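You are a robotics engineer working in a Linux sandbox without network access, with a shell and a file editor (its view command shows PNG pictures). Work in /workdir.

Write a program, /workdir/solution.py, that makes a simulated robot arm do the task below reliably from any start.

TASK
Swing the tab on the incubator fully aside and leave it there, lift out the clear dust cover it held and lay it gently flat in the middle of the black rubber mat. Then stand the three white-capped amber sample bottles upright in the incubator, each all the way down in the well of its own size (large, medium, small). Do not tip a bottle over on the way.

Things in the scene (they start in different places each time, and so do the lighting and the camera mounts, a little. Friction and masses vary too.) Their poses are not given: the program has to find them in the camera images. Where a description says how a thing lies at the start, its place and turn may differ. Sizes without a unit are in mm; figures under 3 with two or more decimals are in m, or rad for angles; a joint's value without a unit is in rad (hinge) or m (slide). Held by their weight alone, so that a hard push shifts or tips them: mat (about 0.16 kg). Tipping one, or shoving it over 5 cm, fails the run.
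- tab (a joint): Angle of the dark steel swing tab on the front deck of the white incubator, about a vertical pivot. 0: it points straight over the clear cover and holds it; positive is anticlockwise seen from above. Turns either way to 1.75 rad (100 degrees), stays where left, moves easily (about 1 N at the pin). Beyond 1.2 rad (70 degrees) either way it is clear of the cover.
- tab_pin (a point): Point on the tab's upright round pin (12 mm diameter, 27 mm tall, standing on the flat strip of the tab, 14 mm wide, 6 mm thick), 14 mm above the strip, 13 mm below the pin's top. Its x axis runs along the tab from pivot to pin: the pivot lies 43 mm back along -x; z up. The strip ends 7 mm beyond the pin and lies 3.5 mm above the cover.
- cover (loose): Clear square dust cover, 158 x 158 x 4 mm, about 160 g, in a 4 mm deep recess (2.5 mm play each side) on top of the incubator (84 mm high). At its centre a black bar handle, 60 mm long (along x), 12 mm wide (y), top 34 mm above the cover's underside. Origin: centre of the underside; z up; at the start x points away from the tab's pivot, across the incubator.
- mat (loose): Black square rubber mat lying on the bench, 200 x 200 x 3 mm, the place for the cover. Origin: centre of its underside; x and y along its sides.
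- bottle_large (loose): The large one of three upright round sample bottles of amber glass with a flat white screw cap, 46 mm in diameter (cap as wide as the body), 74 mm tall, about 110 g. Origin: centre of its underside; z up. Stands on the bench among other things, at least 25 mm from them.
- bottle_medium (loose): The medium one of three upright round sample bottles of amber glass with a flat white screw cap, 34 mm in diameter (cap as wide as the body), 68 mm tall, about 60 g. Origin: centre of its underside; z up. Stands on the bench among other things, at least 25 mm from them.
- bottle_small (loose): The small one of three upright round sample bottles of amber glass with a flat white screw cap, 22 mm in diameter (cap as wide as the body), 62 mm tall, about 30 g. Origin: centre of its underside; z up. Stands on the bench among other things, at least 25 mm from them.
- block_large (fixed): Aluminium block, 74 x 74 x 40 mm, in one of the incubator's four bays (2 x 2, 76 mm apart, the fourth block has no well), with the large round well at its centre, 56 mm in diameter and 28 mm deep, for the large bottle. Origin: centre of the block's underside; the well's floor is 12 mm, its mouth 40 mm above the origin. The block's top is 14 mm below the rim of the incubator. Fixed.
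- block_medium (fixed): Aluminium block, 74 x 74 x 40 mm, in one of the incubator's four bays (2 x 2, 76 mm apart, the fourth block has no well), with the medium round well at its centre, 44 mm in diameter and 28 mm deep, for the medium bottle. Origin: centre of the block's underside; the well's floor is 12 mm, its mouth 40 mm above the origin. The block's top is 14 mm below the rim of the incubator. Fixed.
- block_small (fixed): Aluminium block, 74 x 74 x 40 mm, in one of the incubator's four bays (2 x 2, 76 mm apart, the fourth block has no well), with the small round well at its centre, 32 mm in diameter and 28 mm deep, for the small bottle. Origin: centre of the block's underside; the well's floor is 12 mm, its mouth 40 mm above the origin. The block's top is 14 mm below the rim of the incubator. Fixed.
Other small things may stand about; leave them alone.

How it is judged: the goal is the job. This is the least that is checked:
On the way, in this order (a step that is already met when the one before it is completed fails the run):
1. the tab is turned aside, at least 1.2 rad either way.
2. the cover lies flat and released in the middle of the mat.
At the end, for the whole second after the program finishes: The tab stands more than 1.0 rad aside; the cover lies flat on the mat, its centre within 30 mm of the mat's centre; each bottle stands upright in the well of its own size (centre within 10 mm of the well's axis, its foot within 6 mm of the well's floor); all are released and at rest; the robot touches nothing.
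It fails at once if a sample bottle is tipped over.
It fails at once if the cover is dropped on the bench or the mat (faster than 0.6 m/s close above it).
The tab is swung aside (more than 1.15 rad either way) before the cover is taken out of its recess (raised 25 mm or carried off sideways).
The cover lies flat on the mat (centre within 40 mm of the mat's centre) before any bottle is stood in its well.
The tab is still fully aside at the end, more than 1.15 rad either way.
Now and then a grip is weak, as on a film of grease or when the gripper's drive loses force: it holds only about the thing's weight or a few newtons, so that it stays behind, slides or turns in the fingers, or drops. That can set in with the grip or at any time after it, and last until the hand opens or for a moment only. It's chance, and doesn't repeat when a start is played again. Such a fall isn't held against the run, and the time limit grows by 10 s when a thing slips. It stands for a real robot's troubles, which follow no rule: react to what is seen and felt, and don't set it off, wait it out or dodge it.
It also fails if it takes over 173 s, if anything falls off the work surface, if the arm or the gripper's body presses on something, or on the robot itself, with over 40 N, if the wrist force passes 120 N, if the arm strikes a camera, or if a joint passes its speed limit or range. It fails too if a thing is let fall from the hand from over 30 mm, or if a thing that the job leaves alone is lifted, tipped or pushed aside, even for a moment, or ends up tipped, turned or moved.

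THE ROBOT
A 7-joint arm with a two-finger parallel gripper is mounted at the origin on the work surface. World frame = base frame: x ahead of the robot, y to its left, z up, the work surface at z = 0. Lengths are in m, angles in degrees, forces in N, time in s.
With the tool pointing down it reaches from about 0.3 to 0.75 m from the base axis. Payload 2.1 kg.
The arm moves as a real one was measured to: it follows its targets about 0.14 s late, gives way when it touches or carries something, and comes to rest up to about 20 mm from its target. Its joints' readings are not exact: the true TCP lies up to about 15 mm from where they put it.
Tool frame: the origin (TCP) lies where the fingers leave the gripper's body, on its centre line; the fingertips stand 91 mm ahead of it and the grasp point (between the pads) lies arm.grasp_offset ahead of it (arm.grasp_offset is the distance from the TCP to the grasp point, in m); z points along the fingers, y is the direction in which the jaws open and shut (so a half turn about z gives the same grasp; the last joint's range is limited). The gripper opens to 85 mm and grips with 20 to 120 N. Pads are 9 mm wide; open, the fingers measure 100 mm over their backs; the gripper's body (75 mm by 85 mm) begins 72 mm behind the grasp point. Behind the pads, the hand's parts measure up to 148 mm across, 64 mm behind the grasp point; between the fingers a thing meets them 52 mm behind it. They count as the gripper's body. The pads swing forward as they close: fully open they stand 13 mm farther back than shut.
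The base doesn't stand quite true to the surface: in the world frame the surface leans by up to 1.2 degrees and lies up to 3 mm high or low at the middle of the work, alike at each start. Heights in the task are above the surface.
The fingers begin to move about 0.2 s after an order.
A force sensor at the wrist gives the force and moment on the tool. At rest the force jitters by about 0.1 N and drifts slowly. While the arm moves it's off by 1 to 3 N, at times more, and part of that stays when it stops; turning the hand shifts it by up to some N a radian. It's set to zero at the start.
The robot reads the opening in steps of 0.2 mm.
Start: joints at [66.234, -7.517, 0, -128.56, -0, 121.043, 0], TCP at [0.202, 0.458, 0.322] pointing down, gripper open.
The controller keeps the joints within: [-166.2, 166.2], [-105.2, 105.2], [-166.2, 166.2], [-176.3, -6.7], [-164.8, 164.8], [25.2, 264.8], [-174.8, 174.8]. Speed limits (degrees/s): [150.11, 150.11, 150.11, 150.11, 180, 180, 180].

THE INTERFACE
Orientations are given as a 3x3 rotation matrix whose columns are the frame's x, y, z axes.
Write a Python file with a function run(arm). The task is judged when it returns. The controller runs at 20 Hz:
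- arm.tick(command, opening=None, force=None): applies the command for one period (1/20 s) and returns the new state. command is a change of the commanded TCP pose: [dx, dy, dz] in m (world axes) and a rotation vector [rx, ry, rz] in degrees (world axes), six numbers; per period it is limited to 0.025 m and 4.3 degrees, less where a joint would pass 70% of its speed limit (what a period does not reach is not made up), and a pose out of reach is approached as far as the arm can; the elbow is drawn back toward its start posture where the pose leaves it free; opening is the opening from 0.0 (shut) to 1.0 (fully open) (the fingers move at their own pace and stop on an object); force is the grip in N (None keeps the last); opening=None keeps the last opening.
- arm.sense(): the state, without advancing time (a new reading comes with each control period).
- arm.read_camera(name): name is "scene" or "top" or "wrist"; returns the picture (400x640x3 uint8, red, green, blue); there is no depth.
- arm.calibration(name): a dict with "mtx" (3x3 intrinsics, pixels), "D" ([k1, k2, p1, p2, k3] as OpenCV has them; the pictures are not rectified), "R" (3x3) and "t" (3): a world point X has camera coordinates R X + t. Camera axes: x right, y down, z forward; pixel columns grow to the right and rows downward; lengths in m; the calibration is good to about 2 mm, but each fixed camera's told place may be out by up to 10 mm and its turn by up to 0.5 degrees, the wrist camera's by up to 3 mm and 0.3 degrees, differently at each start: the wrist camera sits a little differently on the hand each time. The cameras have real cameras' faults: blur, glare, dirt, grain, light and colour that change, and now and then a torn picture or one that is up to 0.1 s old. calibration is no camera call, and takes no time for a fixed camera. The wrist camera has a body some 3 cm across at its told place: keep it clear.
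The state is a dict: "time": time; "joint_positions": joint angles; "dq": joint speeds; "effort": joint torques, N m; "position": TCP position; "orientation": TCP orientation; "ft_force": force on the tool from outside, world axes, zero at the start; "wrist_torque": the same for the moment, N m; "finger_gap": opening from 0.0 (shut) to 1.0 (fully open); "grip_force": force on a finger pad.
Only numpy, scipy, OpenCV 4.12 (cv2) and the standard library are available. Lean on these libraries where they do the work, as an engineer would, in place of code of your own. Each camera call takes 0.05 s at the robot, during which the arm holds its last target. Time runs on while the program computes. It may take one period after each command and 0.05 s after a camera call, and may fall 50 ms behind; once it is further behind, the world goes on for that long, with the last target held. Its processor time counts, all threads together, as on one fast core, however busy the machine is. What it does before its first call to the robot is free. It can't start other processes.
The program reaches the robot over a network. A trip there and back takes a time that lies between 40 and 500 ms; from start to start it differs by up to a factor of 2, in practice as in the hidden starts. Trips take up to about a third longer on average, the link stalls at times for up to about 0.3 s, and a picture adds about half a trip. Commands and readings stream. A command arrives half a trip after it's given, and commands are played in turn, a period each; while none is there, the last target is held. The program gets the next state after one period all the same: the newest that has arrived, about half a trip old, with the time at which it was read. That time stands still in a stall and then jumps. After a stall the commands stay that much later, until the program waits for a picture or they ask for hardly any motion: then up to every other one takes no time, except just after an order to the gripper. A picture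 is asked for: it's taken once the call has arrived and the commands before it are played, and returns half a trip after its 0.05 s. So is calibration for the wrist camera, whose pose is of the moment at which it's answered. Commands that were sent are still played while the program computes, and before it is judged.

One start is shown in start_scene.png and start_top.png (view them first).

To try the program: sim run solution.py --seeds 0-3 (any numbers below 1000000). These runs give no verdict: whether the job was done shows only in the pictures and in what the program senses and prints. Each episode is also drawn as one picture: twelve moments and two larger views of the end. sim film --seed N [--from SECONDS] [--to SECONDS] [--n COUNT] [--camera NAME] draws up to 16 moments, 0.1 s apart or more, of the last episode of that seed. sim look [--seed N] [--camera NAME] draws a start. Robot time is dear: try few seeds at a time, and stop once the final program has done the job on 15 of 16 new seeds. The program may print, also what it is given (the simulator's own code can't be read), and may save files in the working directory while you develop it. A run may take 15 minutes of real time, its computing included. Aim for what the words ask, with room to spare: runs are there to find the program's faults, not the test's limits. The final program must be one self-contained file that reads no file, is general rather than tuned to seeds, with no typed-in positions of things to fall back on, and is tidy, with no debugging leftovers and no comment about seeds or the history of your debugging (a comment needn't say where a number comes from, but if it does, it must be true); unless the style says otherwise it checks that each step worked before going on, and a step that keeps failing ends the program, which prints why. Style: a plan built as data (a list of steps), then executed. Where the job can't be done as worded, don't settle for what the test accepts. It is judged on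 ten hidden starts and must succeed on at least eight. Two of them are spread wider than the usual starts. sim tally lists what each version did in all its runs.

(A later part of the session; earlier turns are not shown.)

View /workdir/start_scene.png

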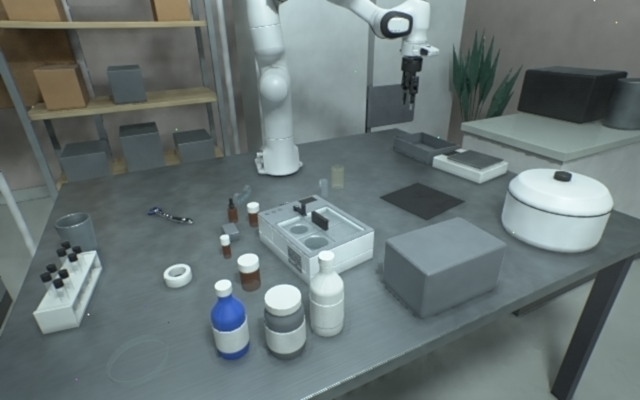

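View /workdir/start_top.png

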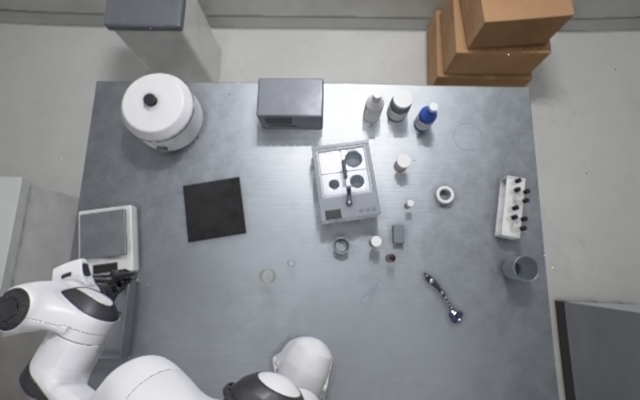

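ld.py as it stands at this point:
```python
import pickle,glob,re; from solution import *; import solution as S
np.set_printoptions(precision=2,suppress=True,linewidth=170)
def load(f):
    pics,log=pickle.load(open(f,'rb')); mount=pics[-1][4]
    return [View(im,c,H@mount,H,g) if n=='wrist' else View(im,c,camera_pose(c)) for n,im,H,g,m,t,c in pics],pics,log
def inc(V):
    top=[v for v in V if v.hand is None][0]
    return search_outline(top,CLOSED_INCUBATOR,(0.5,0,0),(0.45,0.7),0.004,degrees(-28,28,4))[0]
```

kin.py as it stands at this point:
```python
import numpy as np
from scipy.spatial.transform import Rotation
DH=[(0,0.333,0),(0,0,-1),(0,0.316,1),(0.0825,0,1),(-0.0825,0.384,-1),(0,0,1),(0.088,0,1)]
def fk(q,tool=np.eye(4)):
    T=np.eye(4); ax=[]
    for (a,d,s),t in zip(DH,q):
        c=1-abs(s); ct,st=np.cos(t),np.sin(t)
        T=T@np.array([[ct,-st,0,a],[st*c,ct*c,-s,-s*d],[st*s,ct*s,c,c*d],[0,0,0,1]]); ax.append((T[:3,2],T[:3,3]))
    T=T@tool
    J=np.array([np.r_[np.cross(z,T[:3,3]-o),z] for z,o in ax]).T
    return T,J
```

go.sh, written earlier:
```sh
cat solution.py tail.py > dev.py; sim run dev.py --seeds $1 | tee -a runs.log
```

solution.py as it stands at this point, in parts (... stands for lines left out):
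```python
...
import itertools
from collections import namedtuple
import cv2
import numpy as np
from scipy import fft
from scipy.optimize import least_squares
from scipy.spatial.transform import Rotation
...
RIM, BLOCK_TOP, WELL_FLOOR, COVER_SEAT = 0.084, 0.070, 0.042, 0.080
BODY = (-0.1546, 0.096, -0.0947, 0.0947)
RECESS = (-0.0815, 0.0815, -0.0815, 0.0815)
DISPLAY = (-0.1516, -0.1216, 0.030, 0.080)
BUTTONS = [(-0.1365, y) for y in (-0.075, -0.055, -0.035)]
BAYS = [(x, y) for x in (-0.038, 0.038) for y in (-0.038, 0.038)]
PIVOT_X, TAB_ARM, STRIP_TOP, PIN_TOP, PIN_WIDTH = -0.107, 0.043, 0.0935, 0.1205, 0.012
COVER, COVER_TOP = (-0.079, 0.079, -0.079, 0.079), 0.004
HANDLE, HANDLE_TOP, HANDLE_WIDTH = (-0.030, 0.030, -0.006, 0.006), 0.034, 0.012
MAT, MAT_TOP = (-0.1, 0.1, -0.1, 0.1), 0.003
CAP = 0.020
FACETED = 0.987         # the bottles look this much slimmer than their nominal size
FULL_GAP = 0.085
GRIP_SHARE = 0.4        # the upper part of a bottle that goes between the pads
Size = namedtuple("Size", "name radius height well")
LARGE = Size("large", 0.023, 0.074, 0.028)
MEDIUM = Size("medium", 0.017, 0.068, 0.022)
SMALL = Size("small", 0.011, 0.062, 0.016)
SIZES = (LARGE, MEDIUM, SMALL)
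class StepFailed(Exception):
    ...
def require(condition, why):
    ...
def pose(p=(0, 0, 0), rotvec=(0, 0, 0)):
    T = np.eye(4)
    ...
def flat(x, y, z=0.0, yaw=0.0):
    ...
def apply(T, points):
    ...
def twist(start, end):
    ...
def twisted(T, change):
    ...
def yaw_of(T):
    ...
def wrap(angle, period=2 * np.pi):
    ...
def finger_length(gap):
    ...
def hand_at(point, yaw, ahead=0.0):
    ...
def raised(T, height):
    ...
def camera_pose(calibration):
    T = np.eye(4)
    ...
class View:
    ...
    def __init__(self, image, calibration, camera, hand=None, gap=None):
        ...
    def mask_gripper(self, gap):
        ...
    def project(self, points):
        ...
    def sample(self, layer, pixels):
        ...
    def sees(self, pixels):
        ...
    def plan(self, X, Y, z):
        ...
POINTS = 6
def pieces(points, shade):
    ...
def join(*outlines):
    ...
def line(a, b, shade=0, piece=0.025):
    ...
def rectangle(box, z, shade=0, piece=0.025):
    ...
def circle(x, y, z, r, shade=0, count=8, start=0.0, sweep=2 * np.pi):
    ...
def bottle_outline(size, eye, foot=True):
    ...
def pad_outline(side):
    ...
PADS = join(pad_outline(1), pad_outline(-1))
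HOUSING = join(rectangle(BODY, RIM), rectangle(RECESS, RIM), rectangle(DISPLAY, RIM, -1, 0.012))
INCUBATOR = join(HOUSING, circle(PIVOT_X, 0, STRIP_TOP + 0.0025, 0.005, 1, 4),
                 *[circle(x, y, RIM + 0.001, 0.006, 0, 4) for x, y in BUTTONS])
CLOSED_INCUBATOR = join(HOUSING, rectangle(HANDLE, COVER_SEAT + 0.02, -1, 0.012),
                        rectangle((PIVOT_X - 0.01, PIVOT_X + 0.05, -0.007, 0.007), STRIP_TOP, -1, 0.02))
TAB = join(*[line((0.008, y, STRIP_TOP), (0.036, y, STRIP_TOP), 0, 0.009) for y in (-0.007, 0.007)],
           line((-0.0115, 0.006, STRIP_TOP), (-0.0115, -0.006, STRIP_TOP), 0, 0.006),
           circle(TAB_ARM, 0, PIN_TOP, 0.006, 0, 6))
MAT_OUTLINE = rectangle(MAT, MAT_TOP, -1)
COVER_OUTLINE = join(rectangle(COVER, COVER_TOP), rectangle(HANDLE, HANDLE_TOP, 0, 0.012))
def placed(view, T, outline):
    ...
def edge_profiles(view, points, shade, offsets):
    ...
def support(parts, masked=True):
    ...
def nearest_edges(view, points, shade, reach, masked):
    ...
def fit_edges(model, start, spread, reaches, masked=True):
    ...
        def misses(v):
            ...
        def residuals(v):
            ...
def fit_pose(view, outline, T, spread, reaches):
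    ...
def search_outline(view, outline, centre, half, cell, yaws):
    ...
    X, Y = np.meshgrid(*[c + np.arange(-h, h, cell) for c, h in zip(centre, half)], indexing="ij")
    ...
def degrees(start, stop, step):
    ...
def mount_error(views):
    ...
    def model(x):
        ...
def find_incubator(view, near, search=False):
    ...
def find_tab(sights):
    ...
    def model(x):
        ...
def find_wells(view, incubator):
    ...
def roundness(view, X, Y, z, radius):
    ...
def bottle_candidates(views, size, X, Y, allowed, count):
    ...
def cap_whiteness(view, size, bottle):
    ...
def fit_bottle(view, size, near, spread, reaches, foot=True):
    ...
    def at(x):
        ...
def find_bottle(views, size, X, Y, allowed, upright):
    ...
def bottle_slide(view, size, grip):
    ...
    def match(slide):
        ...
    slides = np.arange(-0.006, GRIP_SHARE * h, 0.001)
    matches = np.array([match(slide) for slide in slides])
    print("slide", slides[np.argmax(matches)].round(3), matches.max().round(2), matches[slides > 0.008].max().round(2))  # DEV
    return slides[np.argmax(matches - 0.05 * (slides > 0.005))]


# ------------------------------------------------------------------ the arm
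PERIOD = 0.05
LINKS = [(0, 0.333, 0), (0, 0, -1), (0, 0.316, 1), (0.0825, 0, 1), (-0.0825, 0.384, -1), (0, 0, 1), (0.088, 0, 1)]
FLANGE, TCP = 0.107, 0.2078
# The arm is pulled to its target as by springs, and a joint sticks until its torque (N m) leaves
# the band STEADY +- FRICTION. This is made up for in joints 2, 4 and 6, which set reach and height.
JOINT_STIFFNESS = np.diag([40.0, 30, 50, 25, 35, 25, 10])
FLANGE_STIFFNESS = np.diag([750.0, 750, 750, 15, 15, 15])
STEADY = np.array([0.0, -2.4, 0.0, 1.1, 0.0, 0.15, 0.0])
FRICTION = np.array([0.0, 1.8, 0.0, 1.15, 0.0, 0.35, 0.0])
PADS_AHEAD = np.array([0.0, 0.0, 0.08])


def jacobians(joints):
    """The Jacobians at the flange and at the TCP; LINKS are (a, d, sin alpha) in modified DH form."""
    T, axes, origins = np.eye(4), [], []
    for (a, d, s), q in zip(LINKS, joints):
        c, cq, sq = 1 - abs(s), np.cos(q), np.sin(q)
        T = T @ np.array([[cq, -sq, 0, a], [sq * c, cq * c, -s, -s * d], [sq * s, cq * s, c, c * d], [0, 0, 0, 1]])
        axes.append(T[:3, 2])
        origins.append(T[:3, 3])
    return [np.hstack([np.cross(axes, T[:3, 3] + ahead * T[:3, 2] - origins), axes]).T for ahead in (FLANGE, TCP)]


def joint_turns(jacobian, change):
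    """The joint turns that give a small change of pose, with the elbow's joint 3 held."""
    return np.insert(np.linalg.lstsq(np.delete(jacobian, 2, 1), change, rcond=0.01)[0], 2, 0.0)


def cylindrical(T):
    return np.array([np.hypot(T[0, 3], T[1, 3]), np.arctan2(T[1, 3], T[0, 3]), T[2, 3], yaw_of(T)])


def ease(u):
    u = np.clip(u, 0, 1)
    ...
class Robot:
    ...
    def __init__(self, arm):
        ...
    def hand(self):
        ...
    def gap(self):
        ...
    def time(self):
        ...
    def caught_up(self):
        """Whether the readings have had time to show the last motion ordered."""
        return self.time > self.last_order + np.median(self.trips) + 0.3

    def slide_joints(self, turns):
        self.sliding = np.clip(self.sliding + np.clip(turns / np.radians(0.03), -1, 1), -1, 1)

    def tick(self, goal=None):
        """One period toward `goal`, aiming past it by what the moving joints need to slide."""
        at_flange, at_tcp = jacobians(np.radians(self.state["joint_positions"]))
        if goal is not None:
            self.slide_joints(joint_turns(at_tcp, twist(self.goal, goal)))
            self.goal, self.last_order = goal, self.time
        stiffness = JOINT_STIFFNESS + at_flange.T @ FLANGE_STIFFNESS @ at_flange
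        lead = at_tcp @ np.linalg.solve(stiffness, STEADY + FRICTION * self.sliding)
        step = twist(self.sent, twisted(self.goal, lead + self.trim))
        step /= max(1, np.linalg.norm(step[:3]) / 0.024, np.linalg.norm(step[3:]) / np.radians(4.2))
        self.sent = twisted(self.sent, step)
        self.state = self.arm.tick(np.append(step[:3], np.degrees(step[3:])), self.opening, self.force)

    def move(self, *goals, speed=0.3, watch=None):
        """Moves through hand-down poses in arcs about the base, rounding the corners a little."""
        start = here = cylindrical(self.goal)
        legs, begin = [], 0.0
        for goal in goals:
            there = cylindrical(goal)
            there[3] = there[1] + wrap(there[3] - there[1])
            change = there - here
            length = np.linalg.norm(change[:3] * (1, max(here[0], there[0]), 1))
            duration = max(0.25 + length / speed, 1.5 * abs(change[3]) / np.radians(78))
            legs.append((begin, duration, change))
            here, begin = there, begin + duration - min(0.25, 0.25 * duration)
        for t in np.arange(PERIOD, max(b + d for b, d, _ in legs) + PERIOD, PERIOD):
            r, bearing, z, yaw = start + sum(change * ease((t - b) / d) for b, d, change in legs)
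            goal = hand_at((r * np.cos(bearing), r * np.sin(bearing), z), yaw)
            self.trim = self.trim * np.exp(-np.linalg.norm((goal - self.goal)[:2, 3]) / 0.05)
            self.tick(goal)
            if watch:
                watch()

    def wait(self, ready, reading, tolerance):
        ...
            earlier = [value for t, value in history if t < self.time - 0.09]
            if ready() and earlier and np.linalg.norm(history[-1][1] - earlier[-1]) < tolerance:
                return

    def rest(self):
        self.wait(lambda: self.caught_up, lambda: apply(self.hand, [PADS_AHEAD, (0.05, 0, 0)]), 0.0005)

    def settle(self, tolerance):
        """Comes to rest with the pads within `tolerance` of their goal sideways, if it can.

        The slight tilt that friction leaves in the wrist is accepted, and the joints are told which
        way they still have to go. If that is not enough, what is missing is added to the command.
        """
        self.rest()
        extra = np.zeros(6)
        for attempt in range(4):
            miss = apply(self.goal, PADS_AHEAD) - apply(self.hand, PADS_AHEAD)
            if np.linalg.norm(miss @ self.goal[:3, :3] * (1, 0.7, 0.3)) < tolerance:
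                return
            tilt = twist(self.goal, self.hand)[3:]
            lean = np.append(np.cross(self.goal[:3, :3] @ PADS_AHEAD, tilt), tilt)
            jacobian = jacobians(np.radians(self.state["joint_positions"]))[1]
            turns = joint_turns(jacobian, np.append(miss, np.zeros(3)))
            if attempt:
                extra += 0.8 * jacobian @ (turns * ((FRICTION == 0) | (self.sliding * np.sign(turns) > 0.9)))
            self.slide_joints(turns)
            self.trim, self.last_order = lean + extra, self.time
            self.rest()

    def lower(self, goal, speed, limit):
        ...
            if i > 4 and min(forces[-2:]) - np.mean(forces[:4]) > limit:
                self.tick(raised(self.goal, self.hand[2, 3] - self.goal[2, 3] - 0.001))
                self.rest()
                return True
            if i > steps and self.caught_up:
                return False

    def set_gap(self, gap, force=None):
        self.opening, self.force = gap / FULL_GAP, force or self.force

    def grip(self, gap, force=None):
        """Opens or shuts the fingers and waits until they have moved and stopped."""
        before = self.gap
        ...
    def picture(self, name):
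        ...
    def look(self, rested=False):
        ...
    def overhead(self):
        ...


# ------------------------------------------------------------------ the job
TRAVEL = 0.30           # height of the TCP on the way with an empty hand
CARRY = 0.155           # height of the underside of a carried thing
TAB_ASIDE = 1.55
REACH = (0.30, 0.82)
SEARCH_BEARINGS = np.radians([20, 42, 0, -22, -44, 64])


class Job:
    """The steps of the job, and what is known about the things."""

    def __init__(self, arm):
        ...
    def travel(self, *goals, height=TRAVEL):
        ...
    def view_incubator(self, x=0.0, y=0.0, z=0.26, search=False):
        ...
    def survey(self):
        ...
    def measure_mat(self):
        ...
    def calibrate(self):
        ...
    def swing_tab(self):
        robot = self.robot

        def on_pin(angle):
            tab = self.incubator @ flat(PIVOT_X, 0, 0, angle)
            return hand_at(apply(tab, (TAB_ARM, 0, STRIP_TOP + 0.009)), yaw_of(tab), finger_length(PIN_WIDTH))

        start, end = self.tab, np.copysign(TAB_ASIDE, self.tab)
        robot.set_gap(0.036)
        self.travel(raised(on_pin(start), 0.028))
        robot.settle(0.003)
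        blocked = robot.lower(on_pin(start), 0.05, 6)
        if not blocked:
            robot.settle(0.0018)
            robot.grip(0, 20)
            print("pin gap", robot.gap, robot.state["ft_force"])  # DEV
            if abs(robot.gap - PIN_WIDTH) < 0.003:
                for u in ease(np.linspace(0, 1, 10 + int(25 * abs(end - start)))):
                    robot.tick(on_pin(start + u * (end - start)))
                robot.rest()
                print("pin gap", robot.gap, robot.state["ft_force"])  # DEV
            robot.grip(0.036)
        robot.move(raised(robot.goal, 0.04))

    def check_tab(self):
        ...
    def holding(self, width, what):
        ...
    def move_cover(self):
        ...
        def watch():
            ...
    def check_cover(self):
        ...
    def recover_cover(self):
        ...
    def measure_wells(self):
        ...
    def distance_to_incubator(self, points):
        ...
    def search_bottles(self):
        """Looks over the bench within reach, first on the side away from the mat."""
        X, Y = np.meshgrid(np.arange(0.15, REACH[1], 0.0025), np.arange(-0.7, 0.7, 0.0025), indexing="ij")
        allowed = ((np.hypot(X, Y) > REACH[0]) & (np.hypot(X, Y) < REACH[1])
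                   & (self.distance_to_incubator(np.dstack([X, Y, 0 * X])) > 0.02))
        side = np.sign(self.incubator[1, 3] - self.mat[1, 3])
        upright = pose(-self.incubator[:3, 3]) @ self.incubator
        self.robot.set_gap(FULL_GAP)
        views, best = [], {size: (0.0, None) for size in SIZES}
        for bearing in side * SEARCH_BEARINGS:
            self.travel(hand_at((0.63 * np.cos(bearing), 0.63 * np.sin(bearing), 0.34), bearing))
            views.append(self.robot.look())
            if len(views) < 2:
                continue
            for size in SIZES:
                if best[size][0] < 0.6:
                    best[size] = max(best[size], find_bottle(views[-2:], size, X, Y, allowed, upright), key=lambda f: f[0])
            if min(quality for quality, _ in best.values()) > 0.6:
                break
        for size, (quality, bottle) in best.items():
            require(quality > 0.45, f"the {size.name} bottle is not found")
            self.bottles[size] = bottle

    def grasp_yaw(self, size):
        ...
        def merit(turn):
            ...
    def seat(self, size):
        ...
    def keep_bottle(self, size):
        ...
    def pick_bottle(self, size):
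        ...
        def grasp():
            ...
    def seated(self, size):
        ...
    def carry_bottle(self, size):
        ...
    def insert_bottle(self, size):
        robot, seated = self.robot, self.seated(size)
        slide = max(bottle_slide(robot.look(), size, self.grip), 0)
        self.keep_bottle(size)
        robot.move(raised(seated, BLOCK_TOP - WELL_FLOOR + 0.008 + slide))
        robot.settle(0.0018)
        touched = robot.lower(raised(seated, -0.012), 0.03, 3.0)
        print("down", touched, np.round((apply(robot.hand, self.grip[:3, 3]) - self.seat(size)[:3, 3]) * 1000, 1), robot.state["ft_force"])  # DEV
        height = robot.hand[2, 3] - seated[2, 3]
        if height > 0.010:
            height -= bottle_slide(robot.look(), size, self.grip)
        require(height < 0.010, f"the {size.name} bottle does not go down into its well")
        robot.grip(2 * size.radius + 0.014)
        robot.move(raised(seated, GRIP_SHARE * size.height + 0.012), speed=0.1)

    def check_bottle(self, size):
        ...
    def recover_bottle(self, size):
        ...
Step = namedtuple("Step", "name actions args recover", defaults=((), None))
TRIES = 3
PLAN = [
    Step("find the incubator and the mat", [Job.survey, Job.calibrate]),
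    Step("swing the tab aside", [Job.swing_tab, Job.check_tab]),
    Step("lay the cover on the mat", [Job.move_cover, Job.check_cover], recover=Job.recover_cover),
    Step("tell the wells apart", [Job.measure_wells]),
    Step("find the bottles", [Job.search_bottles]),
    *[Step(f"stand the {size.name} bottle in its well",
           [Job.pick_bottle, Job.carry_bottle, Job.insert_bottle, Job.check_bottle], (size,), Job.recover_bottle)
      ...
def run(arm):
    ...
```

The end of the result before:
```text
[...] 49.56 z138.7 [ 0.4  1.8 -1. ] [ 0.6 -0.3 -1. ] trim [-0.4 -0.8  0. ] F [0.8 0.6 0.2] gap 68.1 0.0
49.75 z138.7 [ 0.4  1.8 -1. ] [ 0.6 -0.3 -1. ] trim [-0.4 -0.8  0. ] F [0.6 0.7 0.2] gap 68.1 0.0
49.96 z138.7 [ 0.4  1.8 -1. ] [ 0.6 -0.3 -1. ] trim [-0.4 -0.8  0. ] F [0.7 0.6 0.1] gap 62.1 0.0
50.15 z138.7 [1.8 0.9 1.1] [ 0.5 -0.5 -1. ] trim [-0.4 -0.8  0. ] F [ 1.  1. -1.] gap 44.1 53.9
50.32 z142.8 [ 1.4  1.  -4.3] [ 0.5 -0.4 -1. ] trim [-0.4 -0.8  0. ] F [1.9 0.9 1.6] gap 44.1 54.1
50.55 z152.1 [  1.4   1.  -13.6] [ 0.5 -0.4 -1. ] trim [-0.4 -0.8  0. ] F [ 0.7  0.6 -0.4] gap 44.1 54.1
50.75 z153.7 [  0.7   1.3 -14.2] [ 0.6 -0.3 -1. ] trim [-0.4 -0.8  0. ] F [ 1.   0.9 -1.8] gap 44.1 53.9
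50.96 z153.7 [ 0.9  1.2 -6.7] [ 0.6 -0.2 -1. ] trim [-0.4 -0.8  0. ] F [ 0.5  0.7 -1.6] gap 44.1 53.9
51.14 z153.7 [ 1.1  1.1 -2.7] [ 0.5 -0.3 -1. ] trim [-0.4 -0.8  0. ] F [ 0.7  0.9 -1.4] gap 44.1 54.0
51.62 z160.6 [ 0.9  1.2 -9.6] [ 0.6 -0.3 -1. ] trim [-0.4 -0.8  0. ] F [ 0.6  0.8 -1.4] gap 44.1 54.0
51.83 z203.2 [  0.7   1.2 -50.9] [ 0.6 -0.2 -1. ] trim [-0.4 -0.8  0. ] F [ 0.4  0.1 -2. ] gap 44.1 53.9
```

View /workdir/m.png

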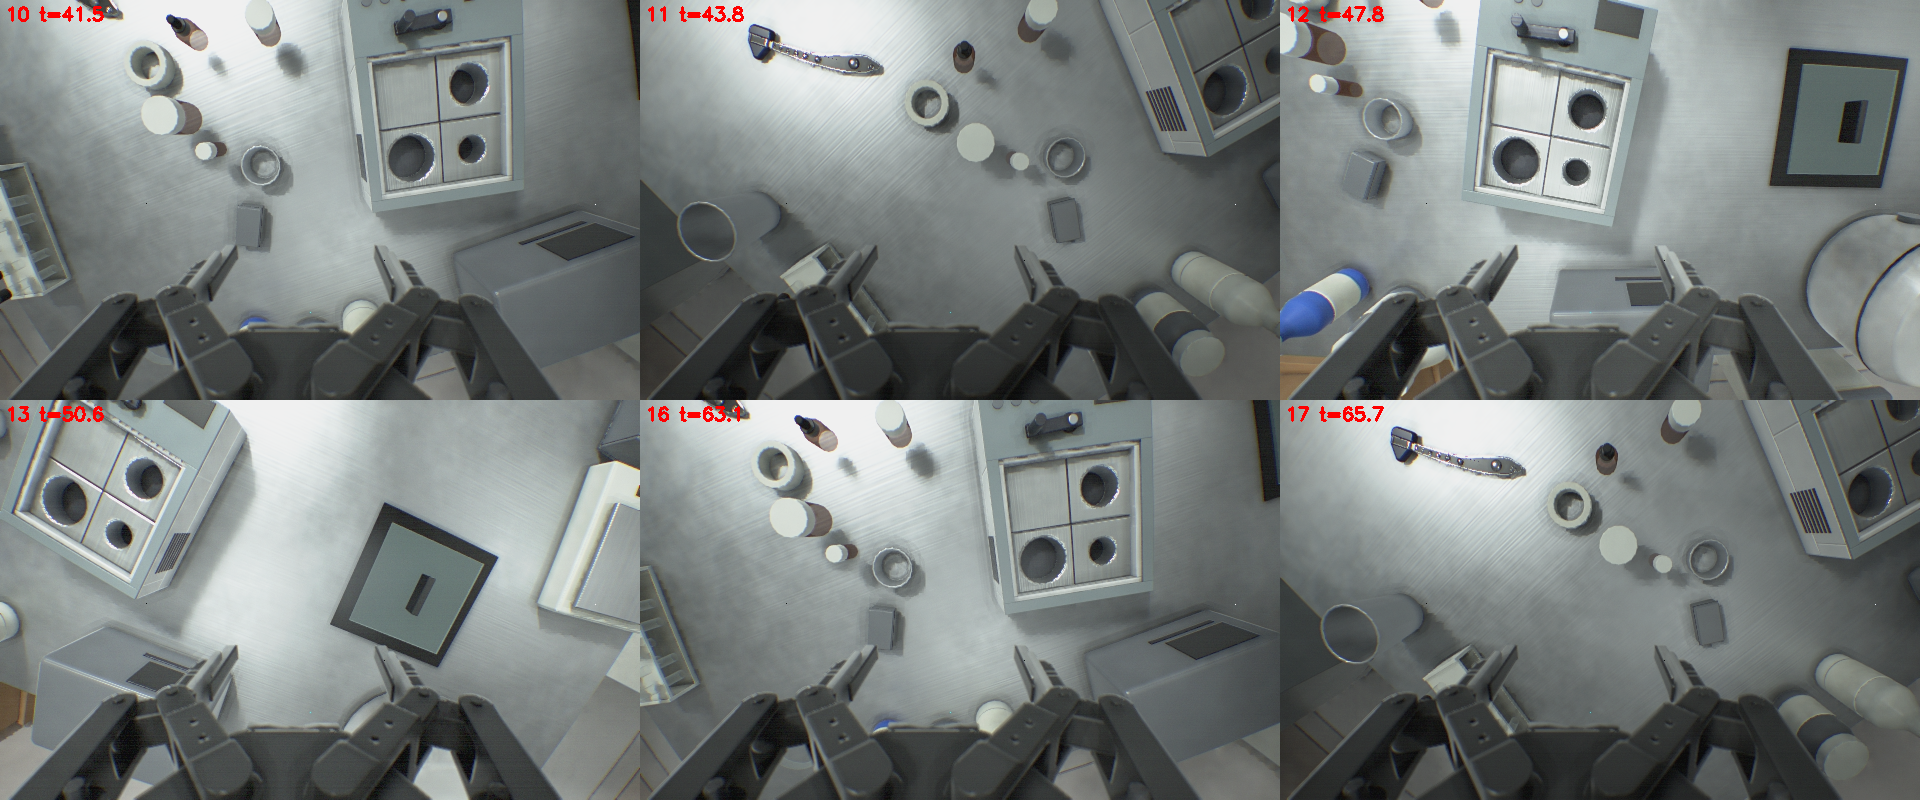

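```bash
cd /workdir; cat > t14.py <<'E'
from ld import *
pics,log=pickle.load(open('r/228148985.pkl','rb'))
Q=np.array([l[0]['joint_positions'] for l in log]); G=[l[1] for l in log]
q0=np.radians([66.234, -7.517, 0, -128.56, -0, 121.043, 0])
from kin import fk
tool=np.eye(4);tool[2,3]=0.2078
def sim(k,mode):
    q=q0.copy(); out=[]
    for g in G:
        T,J=fk(q,tool); Ji=np.linalg.pinv(J); N=np.eye(7)-Ji@J
        pull=np.zeros(7); pull[2]=-q[2]
        d=N@pull if mode==0 else N@pull/N[2,2]
        q=q+Ji@twist(T,g)+k*d; out.append(np.degrees(q))
    return np.array(out)
for mode,ks in((0,(0.02,0.03,0.04,0.05,0.07,0.1)),(1,(0.01,0.015,0.02,0.025,0.03))):
    for k in ks:
        R=sim(k,mode); print(mode,k,np.sqrt(((R[:-8]-Q[8:])**2).mean(0)))
R=sim(0.05,0)
for i in range(1380,1640,8): print(round(log[i+8][0]['time'],1),Q[i+8],R[i]-Q[i+8])
E
python t14.py
```

```text
0 0.02 [3.19 0.84 3.3  1.   1.12 1.23 1.86]
0 0.03 [1.27 0.83 1.19 1.   1.09 1.22 1.85]
0 0.04 [1.18 0.83 1.06 1.   1.23 1.22 1.88]
0 0.05 [1.94 0.84 1.95 1.   1.39 1.22 1.93]
0 0.07 [3.13 0.84 3.28 1.   1.64 1.22 2.01]
0 0.1 [4.16 0.85 4.42 1.   1.86 1.21 2.1 ]
1 0.01 [3.12 0.84 3.18 1.   1.14 1.23 1.86]
1 0.015 [1.28 0.84 1.11 1.   1.15 1.22 1.85]
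1 0.02 [1.31 0.84 1.14 1.   1.3  1.22 1.9 ]
1 0.025 [2.04 0.84 2.03 1.   1.46 1.22 1.94]
1 0.03 [2.68 0.84 2.76 1.   1.59 1.22 1.99]
77.8 [ -31.62   10.94  -15.   -117.87    2.64  129.12  -39.47] [-1.56 -1.49  1.72  2.49 -0.02 -4.57 -0.06]
78.2 [ -33.76   19.79  -12.12 -120.21    4.15  139.16  -40.04] [-2.35 -1.69  1.93  0.43  0.52 -1.65 -0.98]
78.6 [ -35.39   19.74  -10.63 -120.05    4.15  139.27  -40.04] [-2.39 -0.9   2.17  0.13 -0.04 -0.77 -0.6 ]
79.2 [ -37.18   19.68   -8.81 -120.04    4.15  139.3   -40.04] [-1.93 -0.89  1.71  0.11 -0.7  -0.77 -0.15]
79.6 [ -37.74   19.68   -7.81 -120.04    4.15  139.41  -40.04] [-2.31 -0.84  1.93 -0.12 -1.26 -0.54  0.47]
80.0 [ -38.75   19.67   -6.84 -120.04    4.15  139.44  -40.04] [-2.1  -0.8   1.94 -0.28 -1.73 -0.35  0.96]
80.4 [ -39.67   19.52   -5.95 -120.04    4.15  139.45  -40.04] [-1.95 -0.67  1.83 -0.28 -2.12 -0.34  1.22]
80.8 [ -40.89   19.08   -5.15 -120.47    4.15  139.45  -40.04] [-1.37 -0.24  1.69  0.14 -2.44 -0.33  1.44]
81.2 [ -41.53   18.86   -4.46 -120.66    4.15  139.45  -40.04] [-1.28 -0.03  1.56  0.33 -2.71 -0.33  1.63]
81.6 [ -42.08   18.92   -3.93 -120.76    3.95  139.57  -40.04] [-1.18 -0.1   1.49  0.43 -2.74 -0.45  1.79]
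82.0 [ -42.61   21.     -3.35 -121.09    3.9   141.95  -40.04] [-1.07 -0.28  1.35  0.55 -2.77 -0.7   1.84]
82.4 [ -43.04   22.39   -2.89 -121.09    3.77  143.24  -40.04] [-0.97  0.04  1.24  0.48 -2.72 -0.2   1.89]
82.8 [ -43.55   22.39   -2.25 -120.93    3.7   143.26  -40.04] [-0.7   0.04  0.83  0.32 -2.8  -0.22  1.99]
83.2 [ -43.85   22.39   -1.95 -120.88    3.7   143.26  -40.04] [-0.6   0.04  0.74  0.26 -2.93 -0.21  2.08]
83.6 [ -44.56   22.39   -1.57 -120.63    3.7   143.1   -40.04] [-0.07  0.04  0.53  0.01 -3.04 -0.06  2.16]
84.0 [ -44.72   22.39   -1.35 -120.63    3.7   143.1   -40.04] [-0.06  0.04  0.46  0.01 -3.14 -0.05  2.22]
84.4 [ -44.9    22.43   -1.17 -120.48    3.7   143.    -40.04] [-0.01  0.    0.41 -0.14 -3.22  0.05  2.28]
84.8 [ -45.04   21.86   -1.04 -120.41    3.7   142.17  -40.04] [ 0.03  0.1   0.39 -0.2  -3.3   0.4   2.33]
85.2 [ -45.16   20.83   -0.94 -120.37    3.7   141.24  -40.04] [ 0.06 -0.1   0.38 -0.18 -3.38  0.03  2.39]
85.9 [ -45.25   20.07   -0.86 -120.04    3.67  139.81  -40.04] [ 0.06  0.66  0.38 -0.51 -3.39  1.46  2.42]
86.3 [ -45.44   10.78   -0.86 -115.9     3.32  126.64  -40.04] [ 0.2   2.28  0.42 -2.73 -3.18  5.05  2.52]
86.7 [ -44.4     8.67    1.57 -114.11    2.09  123.    -36.07] [ 0.03  0.14 -1.31 -0.35 -2.13  0.28  0.22]
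87.1 [ -37.53   11.72    5.14 -110.77    0.32  123.    -25.01] [-1.66 -0.65 -1.85 -0.62 -1.06 -0.56 -2.32]
87.5 [ -28.11   13.45    8.84 -108.35   -1.35  122.97  -11.22] [-2.39  1.09 -1.96  1.74 -0.66 -1.93 -3.35]
87.8 [ -18.69   16.49   11.16 -103.83   -2.74  121.29    0.89] [-1.61  1.81 -1.65  2.5  -0.67 -1.93 -2.24]
88.2 [-11.47  21.43  11.54 -97.43  -3.35 118.83   8.35] [ 0.04 -0.19 -1.14  0.37 -0.89 -0.91  0.14]
88.7 [ -8.7   25.14  10.61 -98.99  -3.79 123.6   10.79] [ 1.51 -0.6  -1.54  0.67 -0.66 -1.1   0.9 ]
89.0 [ -7.61  25.86   9.26 -99.06  -3.79 124.38  10.79] [ 1.82 -0.62 -1.84  0.15 -0.02 -0.47  0.51]
89.8 [ -6.25  25.87   7.78 -99.15  -3.79 124.71  10.79] [ 1.59 -0.68 -1.63  0.23  0.65 -0.77  0.1 ]
90.2 [  -5.22   27.07    6.6  -100.12   -3.79  126.87   10.79] [ 1.54 -0.18 -1.61  0.15  0.98 -0.13 -0.1 ]
90.5 [  -4.48   27.09    5.78 -100.12   -3.79  126.99   10.79] [ 1.53 -0.23 -1.62  0.15  1.45 -0.24 -0.39]
91.0 [  -3.76   27.75    4.98 -100.54   -3.76  128.16   10.79] [ 1.44 -0.2  -1.54  0.25  1.75 -0.38 -0.6 ]
91.3 [  -3.19   28.78    4.33 -100.84   -3.52  129.51   10.79] [ 1.39 -0.28 -1.49  0.17  1.77 -0.38 -0.76]
```

```bash
cd /workdir; python - <<'E'
s=open('solution.py').read()
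def between(a,b,new):
    global s
    i=s.index(a); j=s.index(b,i); s=s[:i]+new+s[j:]
between('# The arm is pulled','def jacobians','''# The arm is pulled to its target as by springs, and a joint sticks until its torque (N m) leaves
# the band STEADY +- FRICTION. Joints 1 and 3 share their work and hardly stick together.
JOINT_STIFFNESS = np.diag([40.0, 30, 50, 25, 35, 25, 10])
FLANGE_STIFFNESS = np.diag([750.0, 750, 750, 15, 15, 15])
STEADY = np.array([0.0, -2.4, 0.0, 1.1, 0.0, 0.15, 0.03])
FRICTION = np.array([0.0, 1.8, 0.0, 1.15, 0.8, 0.35, 0.3])
ELBOW_RETURN = 0.035    # how fast the controller draws joint 3 back to zero, per period
PADS_AHEAD = np.array([0.0, 0.0, 0.08])


''')
between('def joint_turns','def cylindrical','')
between('    def tick(self, goal=None)','        stiffness =','''    def kinematics(self):
        """The Jacobians at the flange and the TCP, the latter's inverse, and the joints' creep per period."""
        joints = np.radians(self.state["joint_positions"])
        at_flange, at_tcp = jacobians(joints)
        inverse = np.linalg.pinv(at_tcp, rcond=0.01)
        return at_flange, at_tcp, inverse, -ELBOW_RETURN * joints[2] * (np.eye(7) - inverse @ at_tcp)[2]

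    def tick(self, goal=None):
        """One period toward `goal`, aiming past it by what the moving joints need to slide."""
        at_flange, at_tcp, inverse, turns = self.kinematics()
        if goal is not None:
            turns = turns + inverse @ twist(self.goal, goal)
            self.goal, self.last_order = goal, self.time
        self.slide_joints(turns)
''')
between('    def settle','    def set_gap','''    def miss(self, point):
        return apply(self.goal, point) - apply(self.hand, point)

    def settle(self, tolerance, point=PADS_AHEAD):
        """Comes to rest with a point of the tool within `tolerance` of its goal sideways, if it can.

        A joint that stuck short of its goal is told which way to slide. For the other joints, what
        is missing is added to the command.
        """
        self.rest()
        for _ in range(4):
            print("   miss", np.round(self.miss(point) * 1000, 1), np.degrees(twist(self.hand, self.goal)[3:]).round(1), end="")  # DEV
            if np.linalg.norm(self.miss(point) @ self.goal[:3, :3] * (1, 0.8, 0.3)) < tolerance:
                break
            _, at_tcp, inverse, creep = self.kinematics()
            turns = inverse @ twist(self.hand, self.goal)
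            free = (FRICTION == 0) | (self.sliding * np.sign(turns) > 0.9) | (np.abs(creep) > np.radians(0.005))
            self.trim, self.last_order = self.trim + 0.8 * at_tcp @ (turns * free), self.time
            self.slide_joints(turns)
            self.rest()
        print()  # DEV

    def lower(self, goal, speed, limit, point=PADS_AHEAD):
        """Takes a point of the tool straight down, stopping if pushed back with `limit` N; returns if it was."""
        start, change = self.goal, twist(self.goal, goal)
        steps = max(1, int(np.linalg.norm(change[:3]) / speed / PERIOD))
        forces = []
        for i in itertools.count(1):
            self.trim[:2] += 0.05 * np.clip(self.miss(point)[:2], -0.003, 0.003)
            self.tick(twisted(start, change * i / steps) if i <= steps else None)
            forces.append(self.state["ft_force"][2])
            if i > 4 and min(forces[-2:]) - np.mean(forces[:4]) > limit:
                self.tick(raised(self.goal, self.hand[2, 3] - self.goal[2, 3] - 0.001))
                self.rest()
                return True
            if i > steps and self.caught_up:
                return False

''')
s=s.replace('duration = max(0.25 + length / speed, 1.5','duration = max(0.25 + length / speed, np.sqrt(6 * length / ACCELERATION), 1.5')
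s=s.replace('PERIOD = 0.05\n','PERIOD = 0.05\nACCELERATION = 1.2\n')
s=s.replace('''        robot.settle(0.0018)
        touched = robot.lower(raised(seated, -0.012), 0.03, 3.0)''','''        robot.settle(0.0018, self.grip[:3, 3])
        touched = robot.lower(raised(seated, -0.012), 0.03, 3.0, self.grip[:3, 3])''')
s=s.replace('SEARCH_BEARINGS = np.radians([20, 42, 0, -22, -44, 64])','''# Where the hand looks for bottles: bearing (degrees, positive away from the mat), radius and height.
SEARCH_POSTS = [(20, 0.59, 0.38), (42, 0.57, 0.38), (45, 0.46, 0.34), (35, 0.70, 0.30), (15, 0.70, 0.30),
                (-5, 0.56, 0.38), (-30, 0.58, 0.38), (-55, 0.58, 0.38)]''')
s=s.replace('''        for bearing in side * SEARCH_BEARINGS:
            self.travel(hand_at((0.63 * np.cos(bearing), 0.63 * np.sin(bearing), 0.34), bearing))''','''        for bearing, radius, height in SEARCH_POSTS:
            bearing = side * np.radians(bearing)
            self.travel(hand_at((radius * np.cos(bearing), radius * np.sin(bearing), height), bearing))''')
open('solution.py','w').write(s)
E
cat > gf.py <<'E'
import pickle,sys,numpy as np
for f in sys.argv[1:]:
    pics,log=pickle.load(open(f,'rb')); seg=[]; out=[]
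    for s,g,o,t in log+[(0,0,1,0)]:
        if o==0: seg.append((s['grip_force'],s['finger_gap']*85))
        elif seg:
            a=np.array(seg[18:] or seg); out.append('%.0f-%.0f/%.1f'%(a[:,0].min(),a[:,0].max(),np.ptp(a[:,1]))); seg=[]
    print(f,out)
E
python gf.py r/*.pkl; bash go.sh 14-17 | grep -v "^    inc\|pin gap\|done:"
```

```text
r/227081766.pkl ['24-26/0.0', '69-70/0.0', '52-54/0.0', '52-52/0.0', '50-52/0.0']
r/227588772.pkl ['23-24/0.0', '68-69/0.0', '53-54/0.0', '51-51/0.0', '47-52/0.0']
r/227610810.pkl ['23-24/0.0', '69-70/0.0', '53-54/0.0', '50-50/0.0', '50-55/0.0']
r/227627003.pkl ['23-26/0.0', '69-70/0.0', '54-55/0.0', '50-51/0.0', '48-59/0.0']
r/228142723.pkl ['23-24/0.0', '68-69/0.0', '54-55/0.0', '51-51/0.0', '50-52/0.0']
r/228148985.pkl ['23-25/0.0', '68-69/0.0', '32-51/0.4', '50-51/0.0', '51-51/0.0']
r/228157396.pkl ['23-26/0.0', '69-70/0.0', '53-55/0.0', '51-53/0.0', '49-62/0.0']
r/228221742.pkl ['23-24/0.0', '68-72/0.0', '52-53/0.0', '50-52/0.0', '50-53/0.0']
seed 14: ran (100.64 s, 2.21 s of it while the program computed)
  peaks (forces smoothed over 0.04 s; joint_speed as a share of its limit): {'wrist_N': 9.27, 'joint_speed': 0.39}
  printed:
    mat [480.8 279.4  -3.6] [465. 285.   0.] 1.0
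    mount [ 0.51 -0.23 -3.27] 0.953125
    tab -0.16788364273312936 0.779417901579924
       miss [-1.2 -0.9 -0.7] [-0.1  0.3 -0.2]
       miss [ 0.7 -0.3  0.1] [-0.1  0.  -0.2]
    tab -1.5344545628975408 0.7594947458897783
       miss [ 0.7 -2.2  4.6] [-0.2 -0.1  0.1]
       miss [0.  0.6 0.9] [-0.3 -0.   0.1]
    handle gap 0.009116100702576114 [-0.04  0.22  0.36]
      22.6 s  failed to lay the cover on the mat: the cover is not in the fingers
       miss [-0.3  1.   6. ] [ 0.  -0.1 -0.1]
       miss [0.4 0.6 1. ] [-0.  -0.  -0.1]
    handle gap 0.009116100702576114 [-0.39  0.09  1.32]
       miss [1.  2.3 3.1] [-0.2  0.1 -0.1]
    cover down True [ 1.9   1.2  -3.03] [-1.92 -0.82  3.26]
    cover 0.639891 0.9705882352941176 [2.38 0.66 2.5 ]
    wells {'large': (0.038, 0.038), 'medium': (-0.038, -0.038), 'small': (0.038, -0.038)} 0.8716867504071545
       large [0.77 0.36 0.   0.  ]
       medium [0.86 0.41 0.36 0.32]
       small [0.85 0.47 0.43 0.42]
    large [ 355.3 -291.2   -0.2] [ 1.2  1.1 -0. ] [-1.14  1.6 ] 0.76 7.735290485633003
       miss [-1.  -1.5 -3. ] [ 0.2  0.1 -0.3]
       miss [ 0.4 -0.2 -1.1] [ 0.2 -0.1 -0.1]
    gripped 44.1 [  1.2   1.4 132.7] [  0.2   0.4 133.9]
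    slide -0.001 0.38 0.19
    slide -0.002 0.8 0.27
       miss [2.  0.8 4.5] [-0.1 -0.2 -0. ]   miss [ 0.9 -0.1  2.2] [ 0.  0. -0.]
    down True [ 2.1  0.4 -0.4] [-0.04  0.07  1.94]
    seated [ 0.2 -2.4  1.6] 0.8376803347396248
    medium [ 486.2 -389.9    1.5] [-0.1  3.8  1.6] [-0.74  1.6 ] 0.77 7.735290485633003
       miss [-1.  -1.5 -1. ] [ 0.   0.  -0.2]
       miss [ 0.2 -0.4  0.1] [ 0.1 -0.  -0.2]
    gripped 32.0 [  0.6   1.6 129.6] [ -0.1   0.9 130.9]
    slide -0.002 0.44 0.29
    slide -0.002 0.76 0.35
       miss [ 1.3 -0.3  1.9] [-0.2 -0.   0.1]
    down True [ 1.7  0.1 -5.3] [0.04 0.11 2.06]
    seated [ 0.6 -2.3 -3.9] 0.7278836205255976
    small [ 560.9 -253.6   -6.9] [ 0.7  2.3 -1.7] [-0.64  1.39] 0.78 7.735290485633003
       miss [ 0.2 -0.1 -1.7] [ 0.4 -0.1 -0.3]
       miss [ 0.5 -0.6  0.3] [ 0.1 -0.1 -0.2]
    gripped 19.5 [  0.7   1.5 127. ] [  0.2   1.4 127.4]
    slide -0.001 0.57 0.32
    slide -0.003 0.73 0.35
       miss [ 0.7 -1.5  2.3] [-0.4 -0.  -0. ]
    down True [ 0.5 -0.2 -2.9] [-0.87  0.04  2.42]
    seated [ 0.   0.5 -5.6] 0.8882741265283608
    tab -1.5482966665320952 0.7688550471126782
    saved r/228581029.pkl
seed 15: ran (117.44 s, 3.77 s of it while the program computed)
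  peaks (forces smoothed over 0.04 s; joint_speed as a share of its limit): {'wrist_N': 8.57, 'joint_speed': 0.45}
  printed:
    mat [555.  413.1  -2.9] [540. 415.   0.] 1.0
    mount [-0.99  3.28 -4.54] 0.953125
    tab -0.06000702605607956 0.7911993334672971
       miss [-0.5 -1.  -0.7] [-0.2  0.3 -0.3]
       miss [ 0.9  0.5 -0.2] [ 0.1 -0.  -0.3]
    tab -1.5485180679823012 0.7413745066734722
       miss [1.2 0.5 3.8] [ 0.3 -0.1 -0.1]
       miss [-0.1  0.5  0.3] [ 0.4 -0.  -0.1]
    handle gap 0.009116100702576114 [-0.42 -0.17  1.15]
       miss [-0.   1.5  3.6] [-0.3 -0.1  0. ]
    cover down True [ 1.49  0.54 -3.44] [-0.64 -0.51  3.02]
    cover 0.59194404 0.9411764705882353 [0.93 0.65 1.34]
    wells {'large': (-0.038, 0.038), 'medium': (-0.038, -0.038), 'small': (0.038, 0.038)} 0.7868833751900826
       large [0.81 0.24 0.   0.  ]
       medium [0.74 0.41 0.11 0.  ]
       small [0.4  0.4  0.12 0.  ]
       small [0.45 0.38 0.37 0.28]
       small [0.45 0.41 0.37 0.36]
       small [0.45 0.42 0.37 0.36]
       small [0.66 0.   0.   0.  ]
    large [ 431.8 -500.7    9.2] [-2.4  3.6  6. ] [-2.22  2.37] 0.78 -10.895452855693733
       miss [-1.4 -1.1  0.4] [ 0.1 -0.  -0.2]
       miss [ 0.3 -0.5  0.2] [ 0.1 -0.1 -0.2]
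    gripped 44.1 [  2.5   1.8 131.3] [  1.5   1.1 133.3]
    slide 0.0 0.46 0.34
    slide 0.0 0.64 0.22
       miss [2.  0.3 2. ] [-0.3 -0.2 -0.1]   miss [ 2.  -0.4  2.1] [-0.2 -0.2 -0.2]   miss [1.  0.1 1.5] [-0.1 -0.1 -0.2]
    down True [3.9 0.3 0.3] [ 0.14 -0.55  2.33]
    seated [ 1.8 -1.  -2. ] 0.8199559838862671
    medium [ 575.  -300.3    5.3] [-4.   3.1  7.7] [-2.57  2.08] 0.78 -10.895452855693733
       miss [-0.6 -0.7  0. ] [ 0.1  0.  -0.2]
       miss [ 0.5 -0.3  0.4] [ 0.1 -0.1 -0.2]
    gripped 32.0 [  2.6   1.1 129.3] [  1.8   1.  130.4]
    slide -0.001 0.53 0.29
    slide 0.0 0.63 0.27
       miss [1.6 0.1 1.7] [-0.2 -0.1 -0.1]
    down True [ 3.4 -0.1 -0.2] [-0.12 -0.19  3.28]
    seated [ 2.5 -0.8 -1.7] 0.7762169591799514
    small [ 622.2 -353.2    3.5] [-2.7  6.3  5.7] [-2.06  2.  ] 0.72 -10.895452855693733
       miss [-0.2 -0.7  0.5] [ 0.2 -0.1 -0.2]
       miss [ 0.7 -0.4  1.1] [ 0.2 -0.2 -0.2]
    gripped 19.9 [  2.4   1.1 126.2] [  1.8   1.  126.7]
    slide -0.001 0.47 0.25
    slide -0.003 0.69 0.32
       miss [1.2 0.4 1.6] [-0.2 -0.1  0. ]
    down True [ 0.4  0.  -2.4] [-1.33 -0.65  3.02]
    seated [ 0.3 -0.2 -6.9] 0.7887914935016163
    tab -1.5515920323405992 0.7538168078268576
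    saved r/228610343.pkl
seed 16: ran (96.4 s, 1.71 s of it while the program computed)
  peaks (forces smoothed over 0.04 s; joint_speed as a share of its limit): {'wrist_N': 9.12, 'joint_speed': 0.4}
  printed:
    mat [454.2 399.   -4.4] [435. 380.   0.] 1.0
    mount [ 0.71  0.98 -4.16] 0.921875
    tab 0.14544544758901565 0.767457021434186
       miss [-0.4 -0.9 -0.5] [-0.1  0.1  0.6]
       miss [ 0.6 -0.   0.1] [-0.   0.   0.2]
    tab 1.5202813327761988 0.7431846018188316
       miss [0.7 1.5 4.3] [ 0.5 -0.1 -0.3]
       miss [0.1 0.6 0.7] [ 0.6 -0.  -0.4]
    handle gap 0.009116100702576114 [-0.96  0.1   0.9 ]
       miss [0.3 2.4 2.8] [-0.2 -0.1 -0.1]
    cover down True [ 1.65  0.51 -3.98] [-2.26 -0.91  2.82]
    cover 0.6322545 0.9705882352941176 [0.92 1.2  1.63]
    wells {'large': (-0.038, -0.038), 'medium': (0.038, 0.038), 'small': (0.038, -0.038)} 0.8641434071860714
       large [0.76 0.   0.   0.  ]
       medium [0.72 0.39 0.   0.  ]
       small [0.79 0.41 0.27 0.19]
    large [ 341.4 -345.7    2.2] [-0.2  0.7  4.4] [-1.61  1.43] 0.78 -4.021608269198518
       miss [-2.4 -1.2 -1. ] [-0.   0.1  0.4]
       miss [ 0.7 -0.2 -2.2] [ 0.2 -0.1 -0.1]
    gripped 44.1 [  2.1   0.9 133.8] [  1.2   0.4 134.9]
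    slide -0.002 0.77 0.4
    slide -0.002 0.77 0.25
       miss [2.  1.1 2.5] [ 0.1 -0.2 -0. ]   miss [1.9 0.2 2.8] [ 0.1 -0.2  0. ]   miss [0.9 0.  2.1] [ 0.  -0.1  0. ]
    down True [ 2.9  0.3 -1.8] [-1.15  0.71  1.87]
    seated [ 0.4  0.4 -0.2] 0.8469148184791871
    medium [ 412.  -351.4    1.3] [0.7 2.3 6.7] [-1.49  1.5 ] 0.79 -4.021608269198518
       miss [-2.3 -1.  -0.2] [ 0.   0.3 -0.2]
       miss [ 0.2 -1.1 -0.6] [-0.1  0.1 -0.1]
    gripped 32.0 [  1.3   2.2 130.3] [  1.5   0.6 131.4]
    slide -0.003 0.69 0.27
    slide -0.004 0.66 0.33
       miss [1.7 1.  3.1] [-0.  -0.1 -0. ]   miss [1.5 0.2 3. ] [ 0.  -0.1  0. ]
    down True [ 2.2  0.5 -2.5] [-1.28  0.25  2.46]
    seated [ 2.2 -0.8 -2.9] 0.8513489742209633
    small [ 534.6 -292.5   -2.8] [-1.1  2.1  0.5] [-1.82  1.01] 0.84 -4.021608269198518
       miss [-0.3 -1.1 -1.3] [ 0.1  0.  -0.2]
       miss [ 0.4 -0.3 -0.6] [ 0.1 -0.  -0.2]
    gripped 19.7 [  1.6   0.7 127.9] [  1.1   0.8 128.3]
    slide -0.003 0.77 0.38
    slide -0.003 0.72 0.43
       miss [1.  0.3 2.1] [-0.1 -0.1  0. ]
    down True [ 0.3  0.1 -4.1] [-2.19  0.36  2.88]
    seated [-0.6  0.9 -6.3] 0.8941489841333211
    tab 1.538873230080337 0.7073617551559899
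    saved r/228550449.pkl
seed 17: ran (104.34 s, 2.42 s of it while the program computed)
  peaks (forces smoothed over 0.04 s; joint_speed as a share of its limit): {'wrist_N': 12.76, 'joint_speed': 0.4}
  printed:
    mat [344.5 283.9  -4.4] [325. 285.   0.] 1.0
    mount [-2.83  1.36 -5.02] 0.859375
    tab -0.05562963776458707 0.8161853825408719
       miss [-0.8  0.1 -1.2] [ 0.1  0.3 -0.4]
       miss [ 0.8 -0.  -0.1] [ 0.2 -0.  -0.2]
    tab -1.5135098135468699 0.7793092078530768
       miss [ 1.  -1.   4.1] [ 0.1 -0.1 -0. ]
       miss [-0.3 -0.8  0.5] [ 0.1 -0.  -0. ]
    handle gap 0.009116100702576114 [0.21 0.75 2.86]
       miss [2.4 4.1 6.1] [ 0.2 -0.2 -0.1]   miss [-1.3  0.5 -2.1] [-0.3  0.8 -0.1]
    cover down True [-0.84  0.29 -3.7 ] [-0.38 -0.38 -0.25]
    cover 0.67074114 0.9705882352941176 [-0.91  2.02  0.82]
    wells {'large': (-0.038, 0.038), 'medium': (0.038, 0.038), 'small': (-0.038, -0.038)} 0.869337801618104
       large [0.88 0.43 0.4  0.  ]
       medium [0.82 0.45 0.34 0.33]
       small [0.83 0.44 0.42 0.31]
    large [ 373.9 -315.3    2.5] [ 0.3 -0.3  4.9] [-1.92  1.99] 0.75 -3.185139878996044
       miss [ 0.  -2.6 -0.7] [ 0.1 -0.1  0.4]
       miss [-0.2  0.4 -0.8] [ 0.2 -0.1 -0.1]
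    gripped 44.1 [  1.5   0.9 132.3] [  0.5  -0.2 133.9]
    slide -0.002 0.76 0.23
    slide -0.002 0.79 0.36
       miss [ 2.1 -0.2  1.8] [-0.3 -0.1 -0.1]   miss [ 2.  -0.3  2.1] [-0.1 -0.1 -0.2]   miss [2.  0.4 2.2] [ 0.  -0.1 -0.2]   miss [-1.3  1.  -0.1] [ 0.2  0.2 -0.2]
    down True [ 2.4  0.4 -0.3] [0.3  0.01 1.54]
    seated [ 2.  -0.9 -0.6] 0.8582095357274334
    medium [ 488.3 -402.4    2.3] [-1.6  2.1  2. ] [-1.45  1.91] 0.76 -3.185139878996044
       miss [-0.9 -1.3  0.6] [ 0.   0.  -0.2]
       miss [ 0.3 -0.3  0.1] [ 0.1 -0.1 -0.2]
    gripped 32.0 [  1.5   1.5 129.6] [  0.6   0.9 131.3]
    slide -0.003 0.76 0.32
    slide -0.004 0.74 0.35
       miss [1.4 1.  2.6] [ 0.1 -0.1 -0. ]
    down True [ 1.9  0.3 -4.1] [0.27 0.19 2.56]
    seated [ 1.8 -0.8 -1.8] 0.8709307143813714
    small [ 390.2 -441.2   -1.6] [1.5 2.2 1.1] [-1.54  2.19] 0.73 -3.185139878996044
       miss [-1.3 -2.1 -1.8] [ 0.   0.1 -0.2]
       miss [ 0.4 -0.4 -0.4] [ 0.1 -0.  -0.2]
    gripped 19.9 [  1.5   1.7 127.7] [  1.    1.4 128.4]
    slide -0.003 0.76 0.44
    slide -0.004 0.79 0.51
       miss [ 1.1 -0.7  0.7] [-0.3  0.  -0.1]
    down True [ 0.6  0.3 -5.9] [-0.2   0.    1.21]
    seated [-1.1  1.5 -5.2] 0.8679048416061423
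    tab -1.517135767717728 0.773963250316661
    saved r/228562805.pkl
seed 14 drawn, picture: /workdir/pics/film_18_14.png
seed 15 drawn, picture: /workdir/pics/film_18_15.png
seed 16 drawn, picture: /workdir/pics/film_18_16.png
seed 17 drawn, picture: /workdir/pics/film_18_17.png
4 run
```

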